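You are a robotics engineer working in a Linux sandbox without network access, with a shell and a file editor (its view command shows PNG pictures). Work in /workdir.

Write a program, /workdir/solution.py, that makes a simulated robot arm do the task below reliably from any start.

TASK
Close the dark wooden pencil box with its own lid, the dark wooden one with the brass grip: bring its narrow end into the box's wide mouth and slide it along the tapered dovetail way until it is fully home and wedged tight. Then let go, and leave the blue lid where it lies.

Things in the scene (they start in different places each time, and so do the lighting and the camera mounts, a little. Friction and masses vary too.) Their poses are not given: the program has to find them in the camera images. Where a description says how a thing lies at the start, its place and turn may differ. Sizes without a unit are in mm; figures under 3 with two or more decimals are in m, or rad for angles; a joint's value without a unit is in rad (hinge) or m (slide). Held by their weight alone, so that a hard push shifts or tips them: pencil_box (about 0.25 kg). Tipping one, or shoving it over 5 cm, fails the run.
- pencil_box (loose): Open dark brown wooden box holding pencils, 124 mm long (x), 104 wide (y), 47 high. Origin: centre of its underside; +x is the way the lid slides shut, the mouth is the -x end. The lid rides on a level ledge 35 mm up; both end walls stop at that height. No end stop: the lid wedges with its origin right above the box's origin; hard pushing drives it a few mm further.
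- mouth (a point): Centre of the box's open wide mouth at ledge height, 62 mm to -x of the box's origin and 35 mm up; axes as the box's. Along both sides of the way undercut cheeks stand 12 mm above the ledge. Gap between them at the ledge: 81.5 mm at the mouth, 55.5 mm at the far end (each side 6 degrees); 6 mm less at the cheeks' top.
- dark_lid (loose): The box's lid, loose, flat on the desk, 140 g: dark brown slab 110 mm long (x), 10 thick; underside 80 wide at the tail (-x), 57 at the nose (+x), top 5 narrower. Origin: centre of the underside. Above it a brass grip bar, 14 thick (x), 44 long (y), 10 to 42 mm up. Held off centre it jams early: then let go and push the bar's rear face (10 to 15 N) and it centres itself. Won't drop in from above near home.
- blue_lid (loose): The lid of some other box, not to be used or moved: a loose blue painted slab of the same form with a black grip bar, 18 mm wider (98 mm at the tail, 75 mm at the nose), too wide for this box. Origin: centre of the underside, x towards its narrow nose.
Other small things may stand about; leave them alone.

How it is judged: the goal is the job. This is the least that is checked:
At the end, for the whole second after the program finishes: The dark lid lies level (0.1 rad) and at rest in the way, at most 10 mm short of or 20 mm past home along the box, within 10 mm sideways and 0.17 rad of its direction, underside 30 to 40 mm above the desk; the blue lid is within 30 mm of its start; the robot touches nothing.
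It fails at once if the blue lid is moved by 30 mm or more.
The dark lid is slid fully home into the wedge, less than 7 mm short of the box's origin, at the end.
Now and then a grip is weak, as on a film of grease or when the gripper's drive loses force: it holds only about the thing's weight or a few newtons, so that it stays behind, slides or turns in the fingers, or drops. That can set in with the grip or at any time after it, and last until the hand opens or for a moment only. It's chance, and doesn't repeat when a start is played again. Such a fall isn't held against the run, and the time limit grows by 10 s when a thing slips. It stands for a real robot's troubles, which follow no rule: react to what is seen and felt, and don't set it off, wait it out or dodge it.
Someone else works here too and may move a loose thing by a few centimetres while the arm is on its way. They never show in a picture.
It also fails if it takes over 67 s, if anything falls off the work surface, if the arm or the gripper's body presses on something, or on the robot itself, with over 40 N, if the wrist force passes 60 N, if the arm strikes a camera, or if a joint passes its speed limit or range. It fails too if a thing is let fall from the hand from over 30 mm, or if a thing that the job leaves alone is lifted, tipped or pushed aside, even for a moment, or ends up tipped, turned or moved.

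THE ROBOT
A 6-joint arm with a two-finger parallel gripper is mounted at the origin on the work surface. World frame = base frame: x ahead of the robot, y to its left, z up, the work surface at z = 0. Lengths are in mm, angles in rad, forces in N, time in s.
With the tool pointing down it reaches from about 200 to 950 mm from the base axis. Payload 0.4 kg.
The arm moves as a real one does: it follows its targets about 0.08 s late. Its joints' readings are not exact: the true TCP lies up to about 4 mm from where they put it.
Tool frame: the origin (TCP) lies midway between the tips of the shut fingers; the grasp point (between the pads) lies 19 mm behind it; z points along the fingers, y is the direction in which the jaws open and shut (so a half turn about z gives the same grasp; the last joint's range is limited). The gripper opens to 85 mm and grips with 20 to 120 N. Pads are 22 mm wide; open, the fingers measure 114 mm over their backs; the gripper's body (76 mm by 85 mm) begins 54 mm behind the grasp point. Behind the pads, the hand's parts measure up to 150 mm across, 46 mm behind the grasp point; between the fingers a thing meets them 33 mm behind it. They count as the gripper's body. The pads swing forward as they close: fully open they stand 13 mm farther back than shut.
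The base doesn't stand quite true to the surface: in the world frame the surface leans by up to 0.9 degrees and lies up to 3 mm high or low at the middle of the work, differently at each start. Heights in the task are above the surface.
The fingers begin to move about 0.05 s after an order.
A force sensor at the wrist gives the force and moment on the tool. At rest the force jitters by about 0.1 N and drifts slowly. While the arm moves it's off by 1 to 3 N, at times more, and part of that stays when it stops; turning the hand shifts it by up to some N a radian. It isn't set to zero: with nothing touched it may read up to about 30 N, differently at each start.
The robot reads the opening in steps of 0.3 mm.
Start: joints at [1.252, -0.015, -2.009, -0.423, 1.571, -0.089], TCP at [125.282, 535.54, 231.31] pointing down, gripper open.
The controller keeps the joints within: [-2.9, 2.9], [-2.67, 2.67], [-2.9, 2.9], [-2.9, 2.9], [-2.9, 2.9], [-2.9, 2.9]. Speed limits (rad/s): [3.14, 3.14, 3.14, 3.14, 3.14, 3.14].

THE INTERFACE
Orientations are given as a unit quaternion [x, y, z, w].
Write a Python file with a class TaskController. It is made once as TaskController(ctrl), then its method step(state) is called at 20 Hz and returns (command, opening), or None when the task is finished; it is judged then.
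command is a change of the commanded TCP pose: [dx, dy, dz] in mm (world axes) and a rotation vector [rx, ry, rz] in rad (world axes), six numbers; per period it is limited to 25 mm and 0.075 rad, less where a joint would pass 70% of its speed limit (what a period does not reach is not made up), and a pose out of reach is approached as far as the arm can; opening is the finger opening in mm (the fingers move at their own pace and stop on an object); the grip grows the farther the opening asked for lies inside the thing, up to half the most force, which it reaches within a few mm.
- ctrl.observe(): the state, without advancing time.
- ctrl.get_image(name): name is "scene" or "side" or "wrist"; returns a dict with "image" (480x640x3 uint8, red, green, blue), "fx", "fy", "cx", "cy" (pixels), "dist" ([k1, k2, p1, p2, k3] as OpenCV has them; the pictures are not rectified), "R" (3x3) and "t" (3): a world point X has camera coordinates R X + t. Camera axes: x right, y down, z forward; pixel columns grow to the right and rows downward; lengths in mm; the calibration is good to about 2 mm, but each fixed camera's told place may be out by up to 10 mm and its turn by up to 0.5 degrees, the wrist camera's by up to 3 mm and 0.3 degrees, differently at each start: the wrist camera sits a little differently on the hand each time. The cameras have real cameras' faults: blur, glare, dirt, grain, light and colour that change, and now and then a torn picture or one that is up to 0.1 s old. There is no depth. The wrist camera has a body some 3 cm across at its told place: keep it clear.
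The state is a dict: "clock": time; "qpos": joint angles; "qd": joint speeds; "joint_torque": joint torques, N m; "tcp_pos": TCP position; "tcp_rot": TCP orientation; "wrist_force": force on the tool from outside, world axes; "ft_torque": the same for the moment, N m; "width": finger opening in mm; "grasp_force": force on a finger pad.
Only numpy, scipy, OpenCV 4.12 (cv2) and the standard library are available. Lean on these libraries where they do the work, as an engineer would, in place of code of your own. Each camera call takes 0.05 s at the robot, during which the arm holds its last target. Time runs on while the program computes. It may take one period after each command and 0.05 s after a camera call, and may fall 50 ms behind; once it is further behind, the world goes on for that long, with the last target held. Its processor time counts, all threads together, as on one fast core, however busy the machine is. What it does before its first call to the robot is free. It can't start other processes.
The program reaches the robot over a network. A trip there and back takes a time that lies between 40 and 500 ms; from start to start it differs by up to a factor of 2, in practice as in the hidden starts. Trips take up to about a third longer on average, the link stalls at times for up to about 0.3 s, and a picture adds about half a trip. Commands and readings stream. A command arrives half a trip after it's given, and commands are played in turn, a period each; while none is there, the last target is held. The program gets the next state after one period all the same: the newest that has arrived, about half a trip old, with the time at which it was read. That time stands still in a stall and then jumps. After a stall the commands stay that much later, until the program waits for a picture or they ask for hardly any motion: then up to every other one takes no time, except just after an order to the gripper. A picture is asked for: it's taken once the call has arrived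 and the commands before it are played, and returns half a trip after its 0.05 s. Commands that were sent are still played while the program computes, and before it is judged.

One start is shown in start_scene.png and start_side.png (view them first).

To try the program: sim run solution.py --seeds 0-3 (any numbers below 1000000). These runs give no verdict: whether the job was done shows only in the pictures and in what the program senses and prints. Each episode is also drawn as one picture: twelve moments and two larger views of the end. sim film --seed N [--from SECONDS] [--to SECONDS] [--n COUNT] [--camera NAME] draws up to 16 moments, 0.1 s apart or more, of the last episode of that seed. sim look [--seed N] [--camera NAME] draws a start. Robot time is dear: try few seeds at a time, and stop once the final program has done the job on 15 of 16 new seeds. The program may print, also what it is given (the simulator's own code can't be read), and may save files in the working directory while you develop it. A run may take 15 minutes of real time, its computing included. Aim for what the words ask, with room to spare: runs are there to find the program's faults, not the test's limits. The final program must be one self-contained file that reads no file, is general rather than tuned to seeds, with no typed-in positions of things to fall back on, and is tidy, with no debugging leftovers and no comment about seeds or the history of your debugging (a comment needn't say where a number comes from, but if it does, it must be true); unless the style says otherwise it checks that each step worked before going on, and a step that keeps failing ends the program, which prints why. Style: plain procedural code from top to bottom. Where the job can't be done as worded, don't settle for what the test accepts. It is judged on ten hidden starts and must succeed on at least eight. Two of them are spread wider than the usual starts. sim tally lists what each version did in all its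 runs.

View /workdir/start_scene.png

View /workdir/start_side.png

```bash
cd /workdir; ls -la; sim --help; sim run --help; sim look --help; sim film --help; nproc; python3 -V
```

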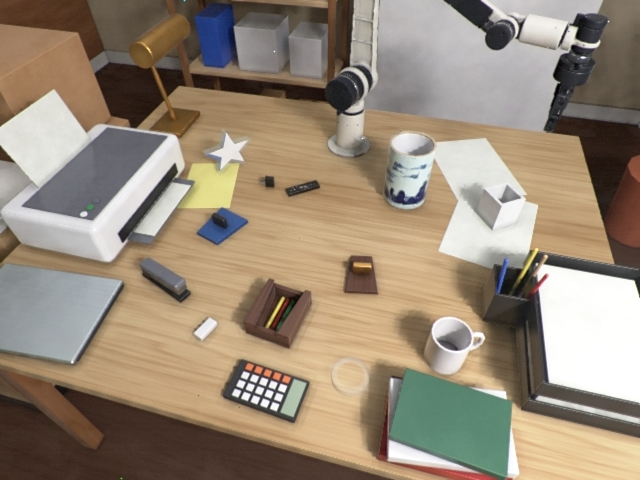

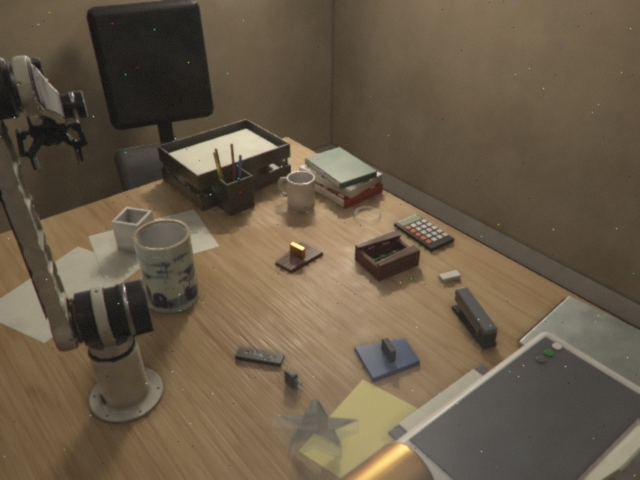

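```text
total 800
drwxr-xr-x  3 agent agent   4096 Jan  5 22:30 .
drwxr-xr-x 23 root  root    4096 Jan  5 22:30 ..
drwxr-xr-x  2 agent agent   4096 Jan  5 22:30 pics
-rw-r--r--  1 agent agent 413880 Jan  1  1970 start_scene.png
-rw-r--r--  1 agent agent 387079 Jan  1  1970 start_side.png
usage: sim [-h] {run,look,film,tally} ...

positional arguments:
  {run,look,film,tally}

options:
  -h, --help            show this help message and exit
usage: sim run [-h] [--seeds SEEDS] [--film] program

positional arguments:
  program

options:
  -h, --help     show this help message and exit
  --seeds SEEDS
  --film
usage: sim look [-h] [--seed SEED] [--camera CAMERA]

options:
  -h, --help       show this help message and exit
  --seed SEED
  --camera CAMERA
usage: sim film [-h] [--seed SEED] [--from START] [--to STOP] [--n N]
                [--camera CAMERA]

options:
  -h, --help       show this help message and exit
  --seed SEED
  --from START
  --to STOP
  --n N
  --camera CAMERA
4
Python 3.13.15
```

```bash
cd /workdir; for s in 1 2 3 4 5 6; do sim look --seed $s; done; sim look --seed 1 --camera wrist; ls pics; python3 -c "import matplotlib; print(1)"; pip list 2>/dev/null
```

```text
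picture: /workdir/pics/look_1.png
picture: /workdir/pics/look_2.png
picture: /workdir/pics/look_3.png
picture: /workdir/pics/look_4.png
picture: /workdir/pics/look_5.png
picture: /workdir/pics/look_6.png
picture: /workdir/pics/look_7.png
look_1.png
look_2.png
look_3.png
look_4.png
look_5.png
look_6.png
look_7.png
Traceback (most recent call last):
  File "<string>", line 1, in <module>
    import matplotlib; print(1)
    ^^^^^^^^^^^^^^^^^
ModuleNotFoundError: No module named 'matplotlib'
```

```bash
cd /workdir; python3 -c "
import cv2,numpy as np
I=[cv2.imread(f'pics/look_{i}.png') for i in range(1,8)]
print([i.shape for i in I])
cv2.imwrite('m.png',np.vstack([np.hstack(I[0:2]),np.hstack(I[2:4]),np.hstack(I[4:6])]))"
```

View /workdir/m.png

View /workdir/pics/look_7.png

```text
[(480, 640, 3), (480, 640, 3), (480, 640, 3), (480, 640, 3), (480, 640, 3), (480, 640, 3), (480, 640, 3)]
```

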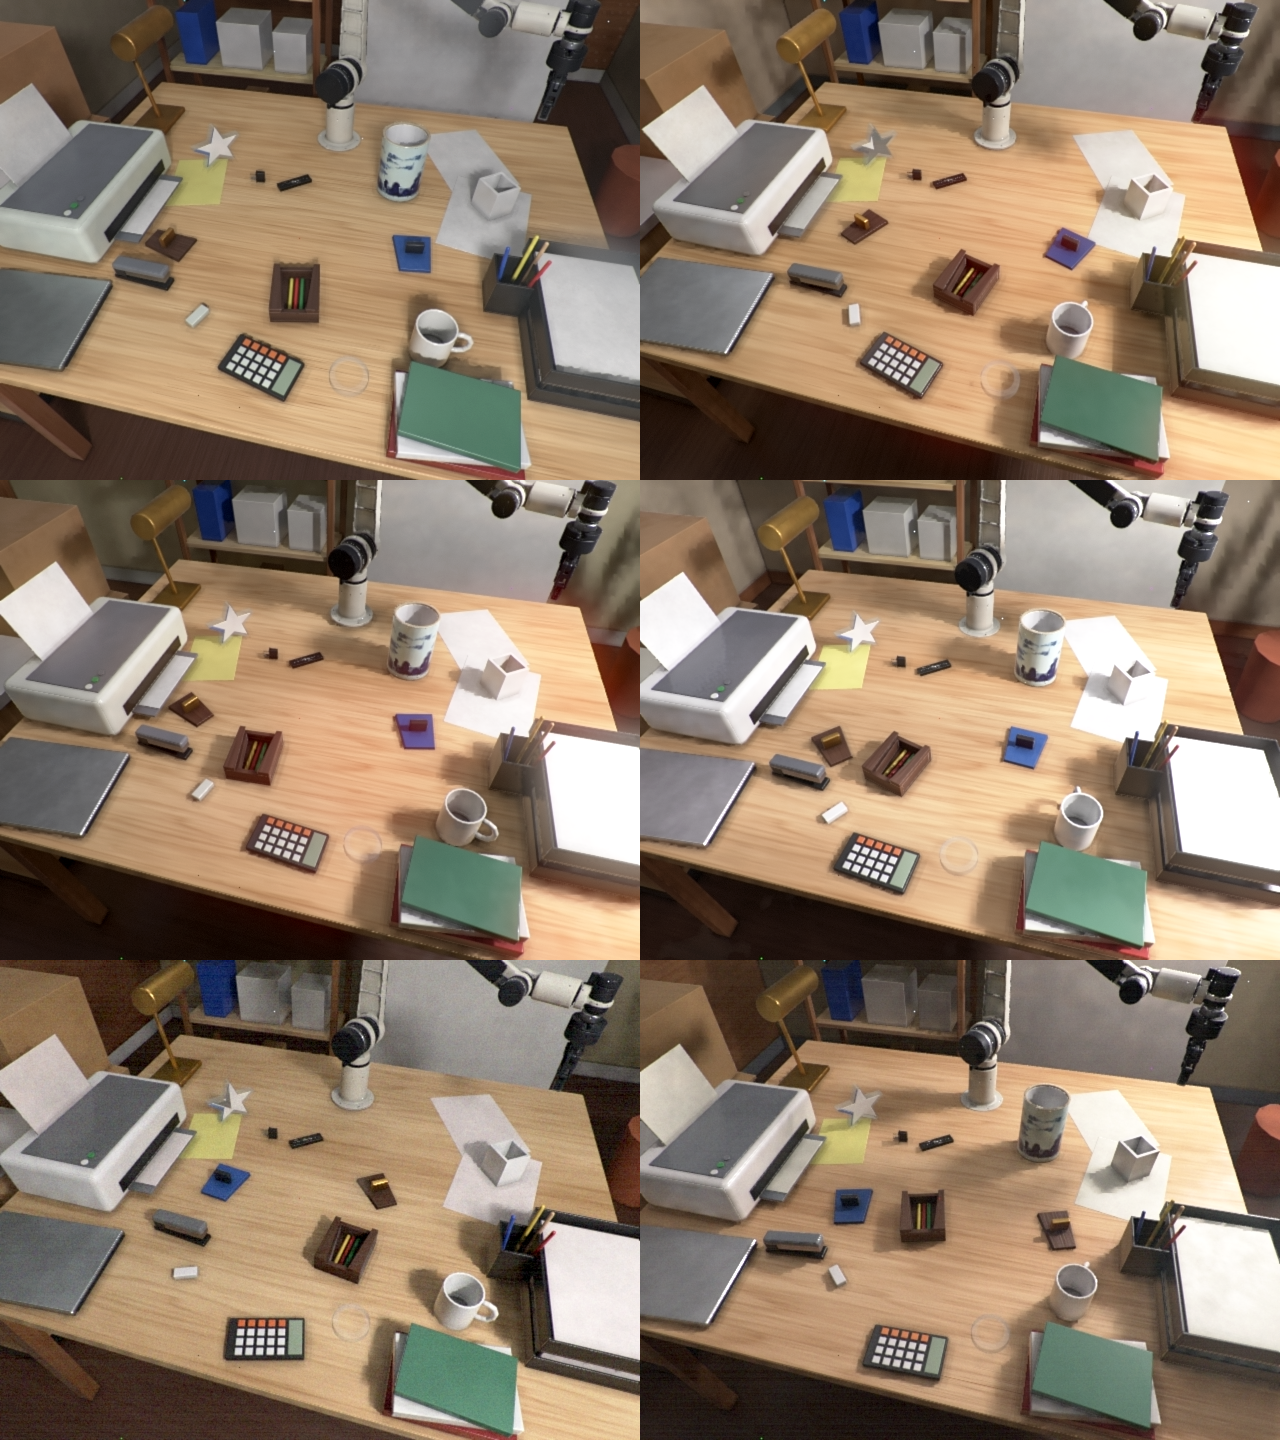

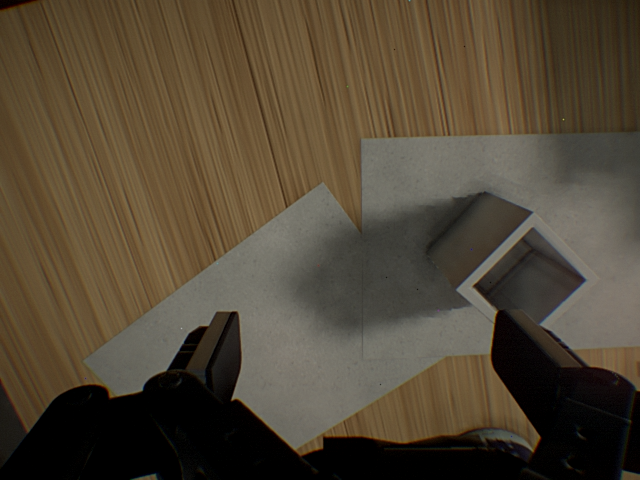

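```bash
cd /workdir; mkdir -p data; cat > probe.py <<'E'
import numpy as np, pickle, time
from scipy.spatial.transform import Rotation as Rot
np.set_printoptions(precision=3,suppress=True)
class TaskController:
    def __init__(s,c): s.c=c
    def step(s,st):
        print(st)
        R=Rot.from_quat(st['tcp_rot']).as_matrix(); print(R)
        for n in ['scene','side','wrist']:
            d=s.c.get_image(n); print(n,{k:v for k,v in d.items() if k!='image'}, s.c.observe()['clock'])
            C=-np.array(d['R']).T@d['t']; print('C',C)
        print(R.T@(C-st['tcp_pos']), R.T@np.array(d['R']).T)
        return None
E
sim run probe.py --seeds 1
```

```text
seed 1: ran (2.11 s)
  peaks (forces smoothed over 0.04 s; joint_speed as a share of its limit): {'wrist_N': 0.02, 'joint_speed': 0.0}
  printed:
    {'clock': 0.0, 'qpos': array([ 1.254, -0.015, -2.009, -0.419,  1.574, -0.089]), 'qd': array([-0.   , -0.   , -0.001,  0.   ,  0.002,  0.002]), 'joint_torque': array([ -0.158, -16.753,  16.278,  -2.858,  -0.045,   0.011]), 'tcp_pos': array([123.503, 535.118, 230.592]), 'tcp_rot': array([ 0.783,  0.622, -0.002, -0.   ]), 'wrist_force': array([  2.283, -14.294,  -6.517]), 'ft_torque': array([-0.162,  0.046, -0.15 ]), 'grasp_force': 0.0, 'width': 85.536}
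    [[ 0.226  0.974 -0.004]
     [ 0.974 -0.226 -0.003]
     [-0.004 -0.003 -1.   ]]
    scene {'fx': 433.78, 'fy': 433.28, 'cx': 318.95, 'cy': 238.38, 'dist': array([-0.055,  0.061,  0.   ,  0.001, -0.021]), 'R': array([[-0.21 ,  0.978,  0.01 ],
           [ 0.698,  0.157, -0.699],
           [-0.685, -0.139, -0.715]]), 't': array([  64.622, -328.135, 1404.023])} 0.1917
    C [1204.321  183.858  773.91 ]
    side {'fx': 591.8666666666666, 'fy': 591.8666666666666, 'cx': 314.0333333333333, 'cy': 263.09999999999997, 'dist': array([0.011, 0.   , 0.   , 0.   , 0.   ]), 'R': array([[ 0.762, -0.646, -0.031],
           [-0.424, -0.463, -0.778],
           [ 0.489,  0.607, -0.627]]), 't': array([-369.236,  263.563, 1148.922])} 0.4667
    C [-168.425 -813.696  913.978]
    wrist {'fx': 428.24, 'fy': 428.8, 'cx': 319.5, 'cy': 239.5, 'dist': array([-0.091,  0.055,  0.   ,  0.   ,  0.   ]), 'R': array([[ 0.974, -0.227, -0.004],
           [-0.217, -0.937,  0.273],
           [-0.066, -0.265, -0.962]]), 't': array([ 18.245, 494.001, 529.082])} 0.7333
    C [124.13  607.498 373.945]
    [  70.106  -16.22  -143.567] [[-0.    -0.963 -0.27 ]
     [ 1.    -0.    -0.001]
     [ 0.001 -0.27   0.963]]
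1 run
```

```bash
cd /workdir; python3 -c "
import numpy as np
R=np.array([[-0.21,0.978,0.01],[0.698,0.157,-0.699],[-0.685,-0.139,-0.715]]);C=np.array([1204.3,183.9,773.9])
for n,u,v,z in [('lid',170,243,10),('box',295,292,30),('blue',412,253,10),('vase',399,187,0),('vasetop',406,134,160),('stapler',143,275,20),('mug',432,350,0),('pen',505,305,0),('pentip',540,238,190),('tray',160,225,30),('printer',170,135,120),('printer2',100,230,120),('eraser',197,315,5),('cube',495,205,0),('remote',294,182,5)]:
  d=R.T@[(u-319)/433.8,(v-238.4)/433.3,1];print(n,(C+d*(z-C[2])/d[2]).round())
"; for s in $(seq 7 26); do sim look --seed $s >/dev/null; done;  python3 -c "
import cv2,numpy as np
I=[cv2.imread(f'pics/look_{i}.png')[110:400,90:490] for i in range(8,28)]
cv2.imwrite('m.png',np.vstack([np.hstack(I[k:k+4]) for k in range(0,20,4)]))"
```

View /workdir/m.png

```text
lid [ 567. -314.   10.]
box [660.  23.  30.]
blue [471. 263.  10.]
vase [214. 212.   0.]
vasetop [195. 206. 160.]
stapler [ 680. -322.   20.]
mug [719. 319.   0.]
pen [573. 472.   0.]
pentip [552. 480. 190.]
tray [ 532. -352.   30.]
printer [ 280. -423.  120.]
printer2 [ 656. -405.  120.]
eraser [ 745. -169.    5.]
cube [234. 473.   0.]
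remote [264. -82.   5.]
```

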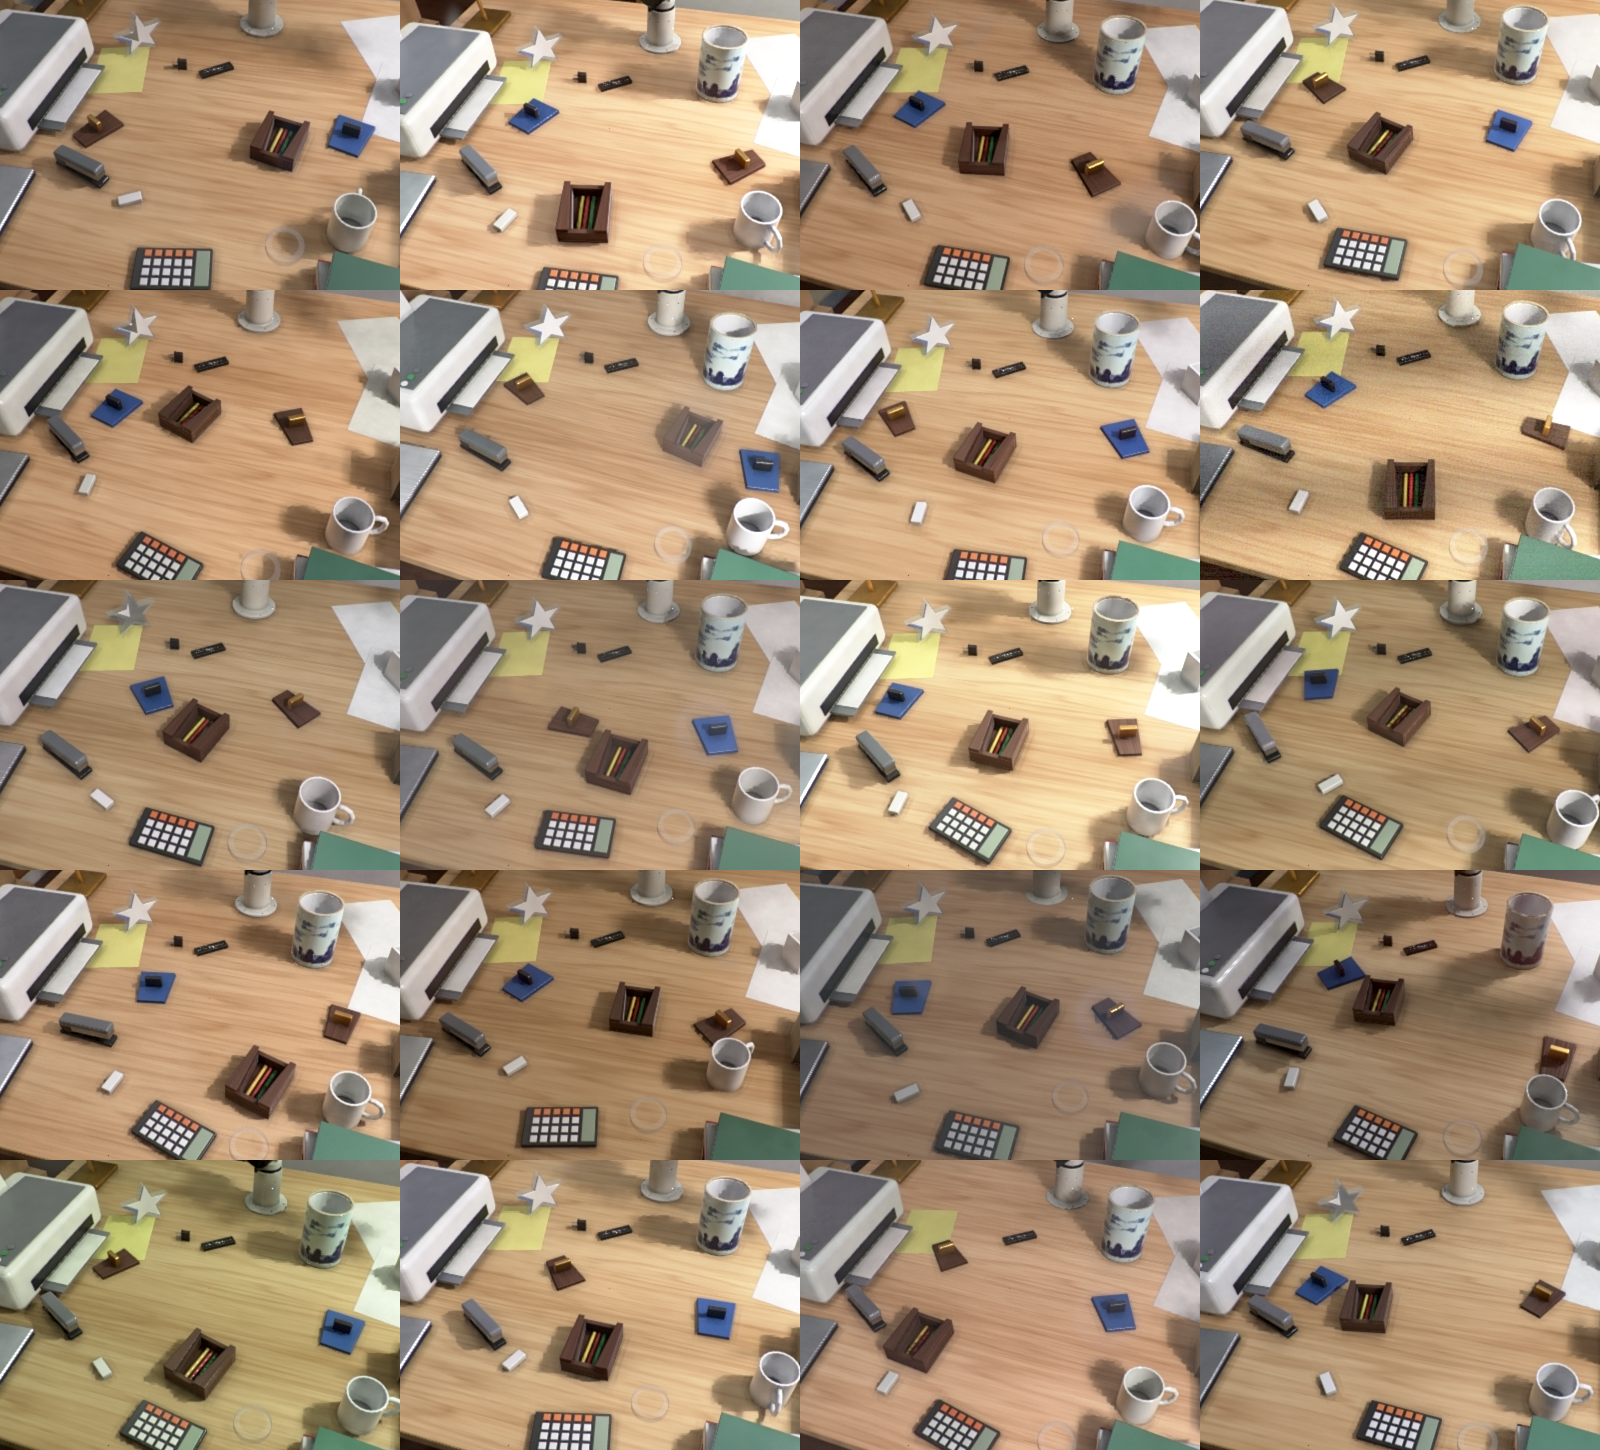

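```bash
cd /workdir; for s in 1 2 3 4 12 16 20 21 22 25; do sim look --seed $s --camera side >/dev/null; done; cat > t1.py <<'E'
import cv2,numpy as np
def wood(img):
    small=cv2.resize(img,(80,60),interpolation=cv2.INTER_AREA)
    f=np.log(cv2.GaussianBlur(img,(0,0),1.0).astype(np.float32)+8)
    desk=np.median(f[180:340,200:440].reshape(-1,3),0)
    d=f-desk
    bg=cv2.blur(cv2.morphologyEx(f[...,1],cv2.MORPH_CLOSE,np.ones((81,81))),(41,41))
    bg=np.minimum(bg,desk[1]+.15)
    dark=np.clip((bg-f[...,1]-.2)/.4,0,1)
    red=np.clip((d[...,0]-d[...,1]+.1)/.1,0,1)*np.clip((d[...,0]-d[...,2]+.38)/.15,0,1)
    return dark*red
O=[]
for i in list(range(1,7))+list(range(8,38)):
    im=cv2.imread(f'pics/look_{i}.png');w=wood(im[...,::-1].copy())
    o=np.hstack([im[130:400,110:510],cv2.cvtColor((w*255).astype('u1'),8)[130:400,110:510]]);O.append(cv2.resize(o,None,fx=.6,fy=.6,interpolation=3))
cv2.imwrite('m.png',np.vstack([np.hstack(O[k:k+4]) for k in range(0,36,4)]))
E
python3 t1.py
```

View /workdir/m.png

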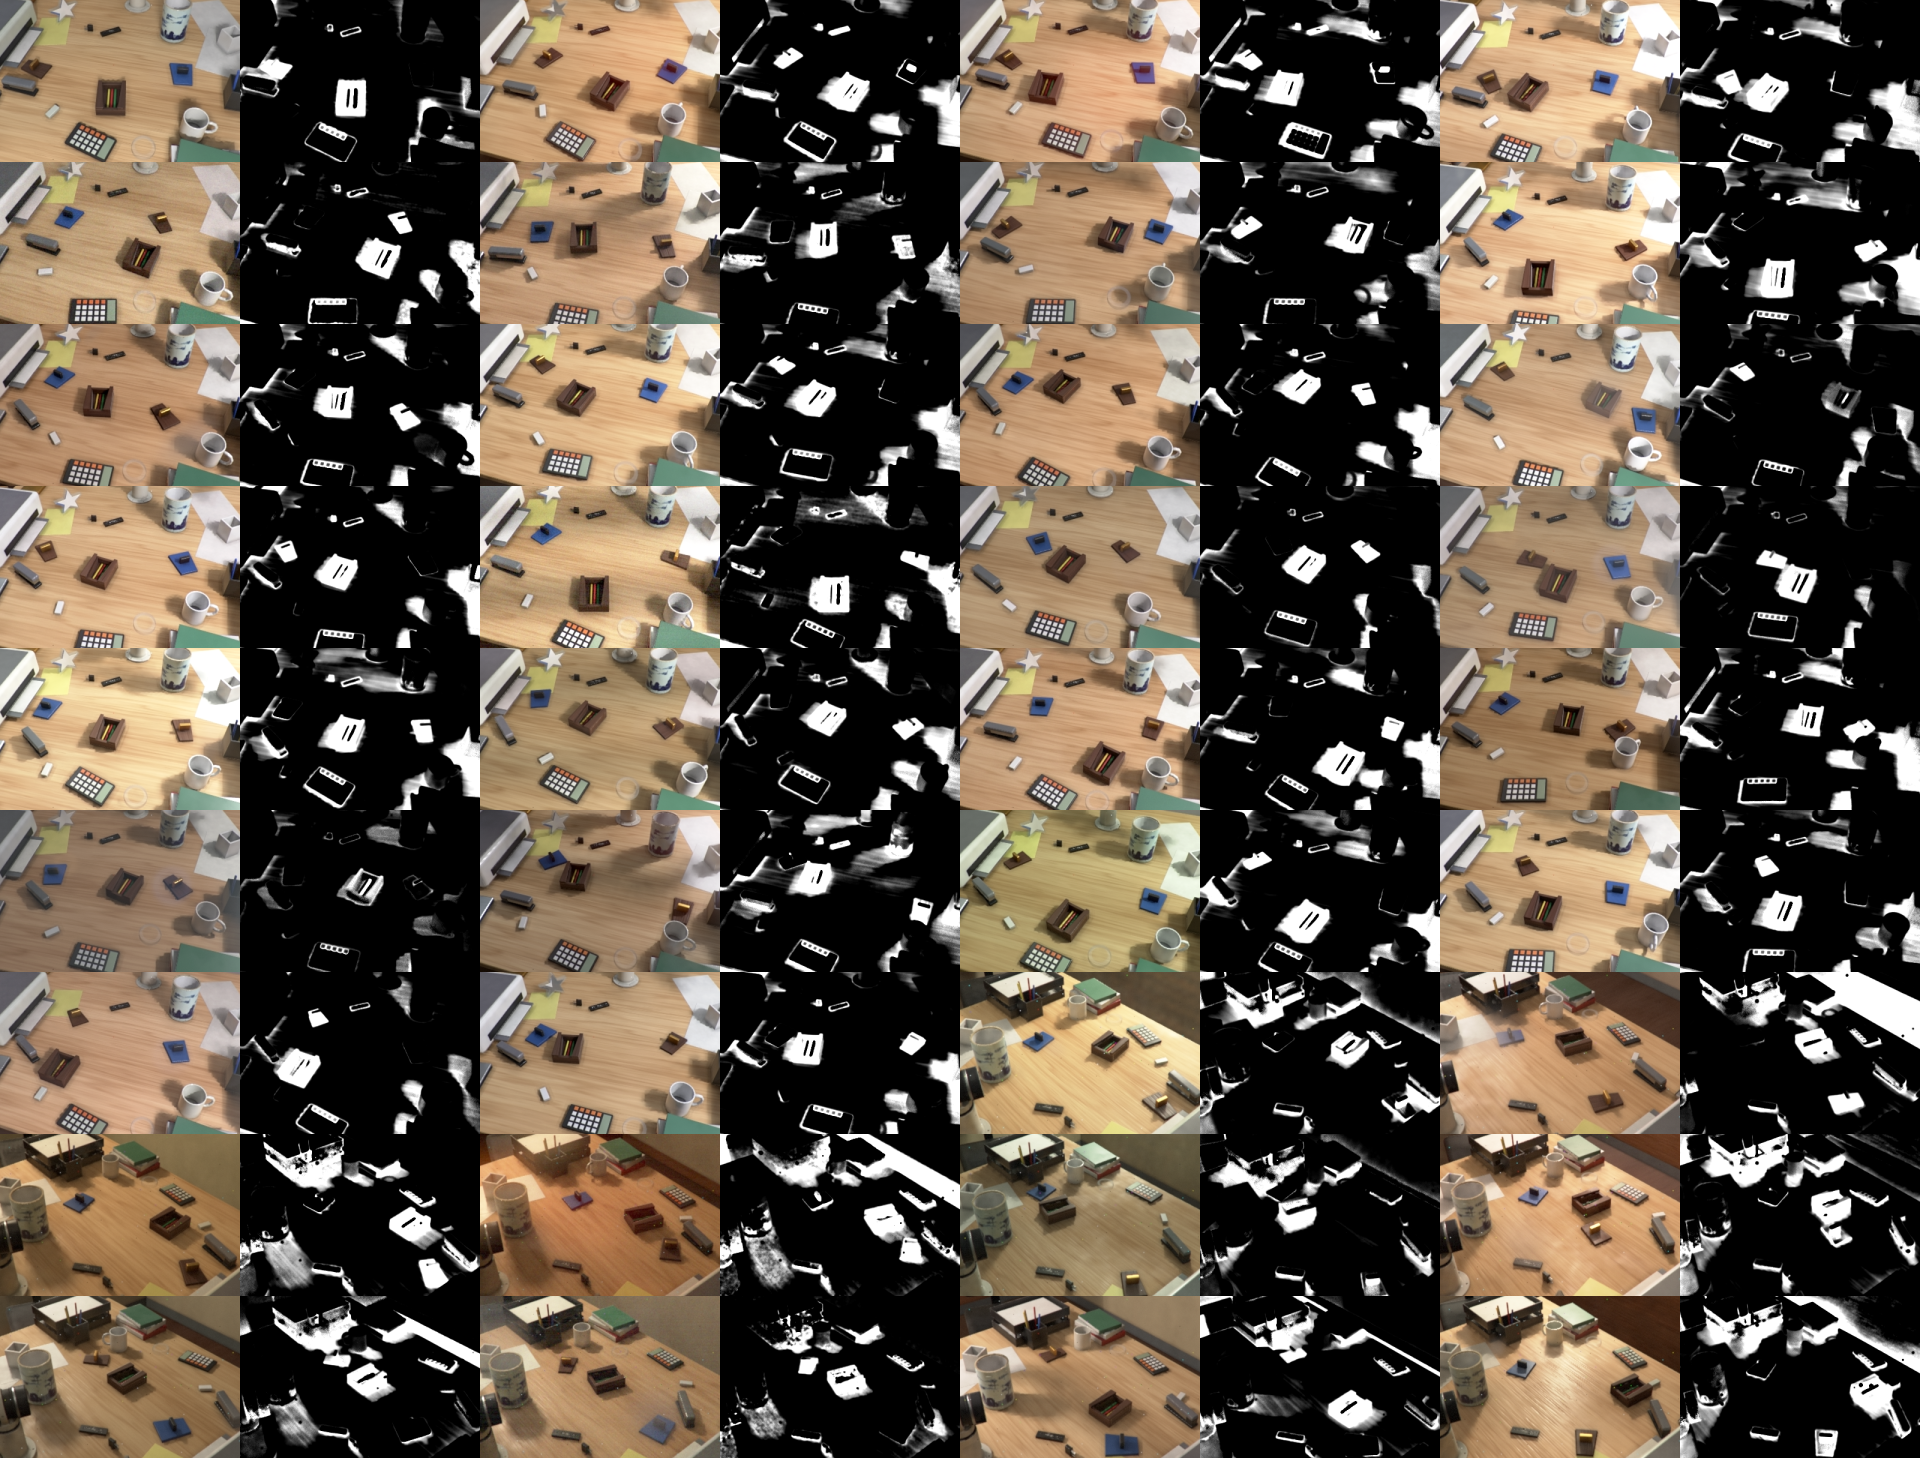

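```bash
cd /workdir; cat > probe.py <<'E'
import numpy as np, pickle, time
from scipy.spatial.transform import Rotation as Rot
np.set_printoptions(precision=2,suppress=True)
def down(y): return Rot.from_euler('z',y)*Rot.from_euler('x',np.pi)
class TaskController:
    def __init__(s,c): s.c=c; s.g=s.run(); s.rec=[]
    def move(s,p,yaw,v=300):
        dp=np.array(p)-s.p; dr=(down(yaw)*s.R.inv()).as_rotvec()
        n=int(max(np.linalg.norm(dp)/v*1.5,np.linalg.norm(dr)/1.3*1.5,.5)*20)+1
        t=np.linspace(0,1,n+1)
        for d in np.diff(3*t*t-2*t**3): yield np.r_[dp*d,dr*d],85
        s.p=np.array(p,float); s.R=down(yaw)
        for i in range(7): yield np.zeros(6),85
        s.pic('wrist'); st=s.c.observe()
        print(st['clock'],st['tcp_pos']-s.p,(Rot.from_quat(st['tcp_rot'])*s.R.inv()).as_rotvec()*57,st['qpos'],st['wrist_force'])
    def pic(s,n):
        d=s.c.get_image(n); d['name']=n; d['state']=s.c.observe(); s.rec.append(d)
    def run(s):
        s.p=s.st['tcp_pos']; s.R=Rot.from_quat(s.st['tcp_rot']); f=s.st['wrist_force']
        s.pic('scene'); s.pic('side')
        yield from s.move([400,300,380],.6)
        yield from s.move([550,0,400],0)
        if abs(f[1]+14.3)<.3:
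            yield from s.move([660,23,170],0)
            yield from s.move([660,23,170],1.57)
            yield from s.move([620,23,90],1.57)
            yield from s.move([560,-300,200],0)
            yield from s.move([560,-300,160],-.9)
        pickle.dump(s.rec,open(f'data/p{abs(int(f[0]*1000))}.pk','wb'))
    def step(s,st):
        s.st=st
        return next(s.g,None)
E
sim run probe.py --seeds 1; sim run probe.py --seeds 20-22;  sim run probe.py --seeds 12; ls -tr data; python3 -c "
import cv2,numpy as np,pickle,glob,os
I=[d['image'][...,::-1] for f in sorted(glob.glob('data/p*'),key=os.path.getmtime) for d in pickle.load(open(f,'rb'))[3:]]
I+=[I[0]*0]*2
cv2.imwrite('m.png',np.vstack([np.hstack(I[k:k+3]) for k in range(0,12,3)]))"
```

View /workdir/m.png

```text
seed 1: ran (16.48 s)
  peaks (forces smoothed over 0.04 s; joint_speed as a share of its limit): {'wrist_N': 1.53, 'joint_speed': 0.42}
  printed:
    3.0917 [0.73 1.72 0.59] [ 0.04 -0.22  0.05] [ 0.55 -0.23 -1.84 -0.04  1.57 -0.05] [  1.86 -14.12  -6.58]
    5.4083 [ 1.73 -0.04  0.74] [-0.2  -0.22 -0.14] [-0.09 -0.1  -1.68 -0.01  1.57 -0.09] [  1.59 -14.07  -6.4 ]
    7.3333 [1.81 0.56 0.84] [-0.15 -0.23 -0.1 ] [-0.04  0.32 -1.79 -0.54  1.57 -0.04] [  1.51 -14.33  -6.5 ]
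    9.8 [1.84 0.1  0.83] [ 0.1  -0.21 -0.05] [-0.04  0.32 -1.79 -0.53  1.57 -1.61] [  2.22 -14.17  -6.06]
    10.9667 [2.12 0.34 0.96] [ 0.21 -0.21 -0.11] [-0.04  0.36 -1.96 -0.75  1.57 -1.61] [  2.69 -13.99  -6.28]
    13.4417 [ 1.36 -0.05  0.57] [-0.19 -0.2  -0.21] [-0.57  0.22 -1.83 -0.48  1.57 -0.56] [  1.47 -14.27  -6.46]
    15.1167 [1.97 0.36 0.98] [-0.28 -0.   -0.1 ] [-0.57  0.27 -1.87 -0.57  1.57  0.34] [  1.27 -13.89  -6.4 ]
seed 1 drawn, picture: /workdir/pics/film_2_1.png
1 run
seed 20: ran (6.96 s)
  peaks (forces smoothed over 0.04 s; joint_speed as a share of its limit): {'wrist_N': 1.59, 'joint_speed': 0.19}
  printed:
    3.2 [-0.67  2.18  2.48] [ 0.33 -0.28  0.06] [ 0.55 -0.23 -1.84 -0.04  1.57 -0.05] [17.15 -3.47  3.62]
    5.575 [-0.84  2.28  2.64] [ 0.12 -0.44  0.08] [-0.09 -0.11 -1.69 -0.01  1.57 -0.09] [17.34 -3.86  3.67]
seed 21: ran (6.9 s)
  peaks (forces smoothed over 0.04 s; joint_speed as a share of its limit): {'wrist_N': 0.77, 'joint_speed': 0.18}
  printed:
    3.1667 [1.15 1.14 0.6 ] [-0.05 -0.27  0.01] [ 0.55 -0.23 -1.84 -0.04  1.57 -0.05] [-9.29  9.06 -1.22]
    5.5167 [1.73 0.04 0.73] [-0.19 -0.21 -0.13] [-0.09 -0.1  -1.68 -0.01  1.57 -0.09] [-9.47  9.29 -1.14]
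seed 22: ran (6.82 s)
  peaks (forces smoothed over 0.04 s; joint_speed as a share of its limit): {'wrist_N': 1.7, 'joint_speed': 0.18}
  printed:
    3.0583 [2.01 1.42 2.45] [ 0.12 -0.39 -0.13] [ 0.55 -0.23 -1.83 -0.04  1.57 -0.05] [ -6.77 -16.43 -28.4 ]
    5.45 [1.87 1.32 2.62] [-0.12 -0.42 -0.14] [-0.09 -0.11 -1.68 -0.01  1.57 -0.08] [ -6.56 -15.99 -28.23]
seed 20 drawn, picture: /workdir/pics/film_5_20.png
seed 21 drawn, picture: /workdir/pics/film_5_21.png
seed 22 drawn, picture: /workdir/pics/film_5_22.png
3 run
seed 12: ran (6.72 s)
  peaks (forces smoothed over 0.04 s; joint_speed as a share of its limit): {'wrist_N': 1.53, 'joint_speed': 0.19}
  printed:
    3.0333 [-1.04  0.86  0.6 ] [ 0.23 -0.11  0.05] [ 0.55 -0.23 -1.84 -0.04  1.57 -0.05] [ 5.77 19.71 -5.19]
    5.3583 [-1.25  1.04  0.76] [ 0.13 -0.25  0.08] [-0.09 -0.11 -1.69 -0.01  1.57 -0.09] [ 5.77 20.07 -4.83]
seed 12 drawn, picture: /workdir/pics/film_6_12.png
1 run
p2282.pk
p6524.pk
p9593.pk
p16759.pk
p6042.pk
```

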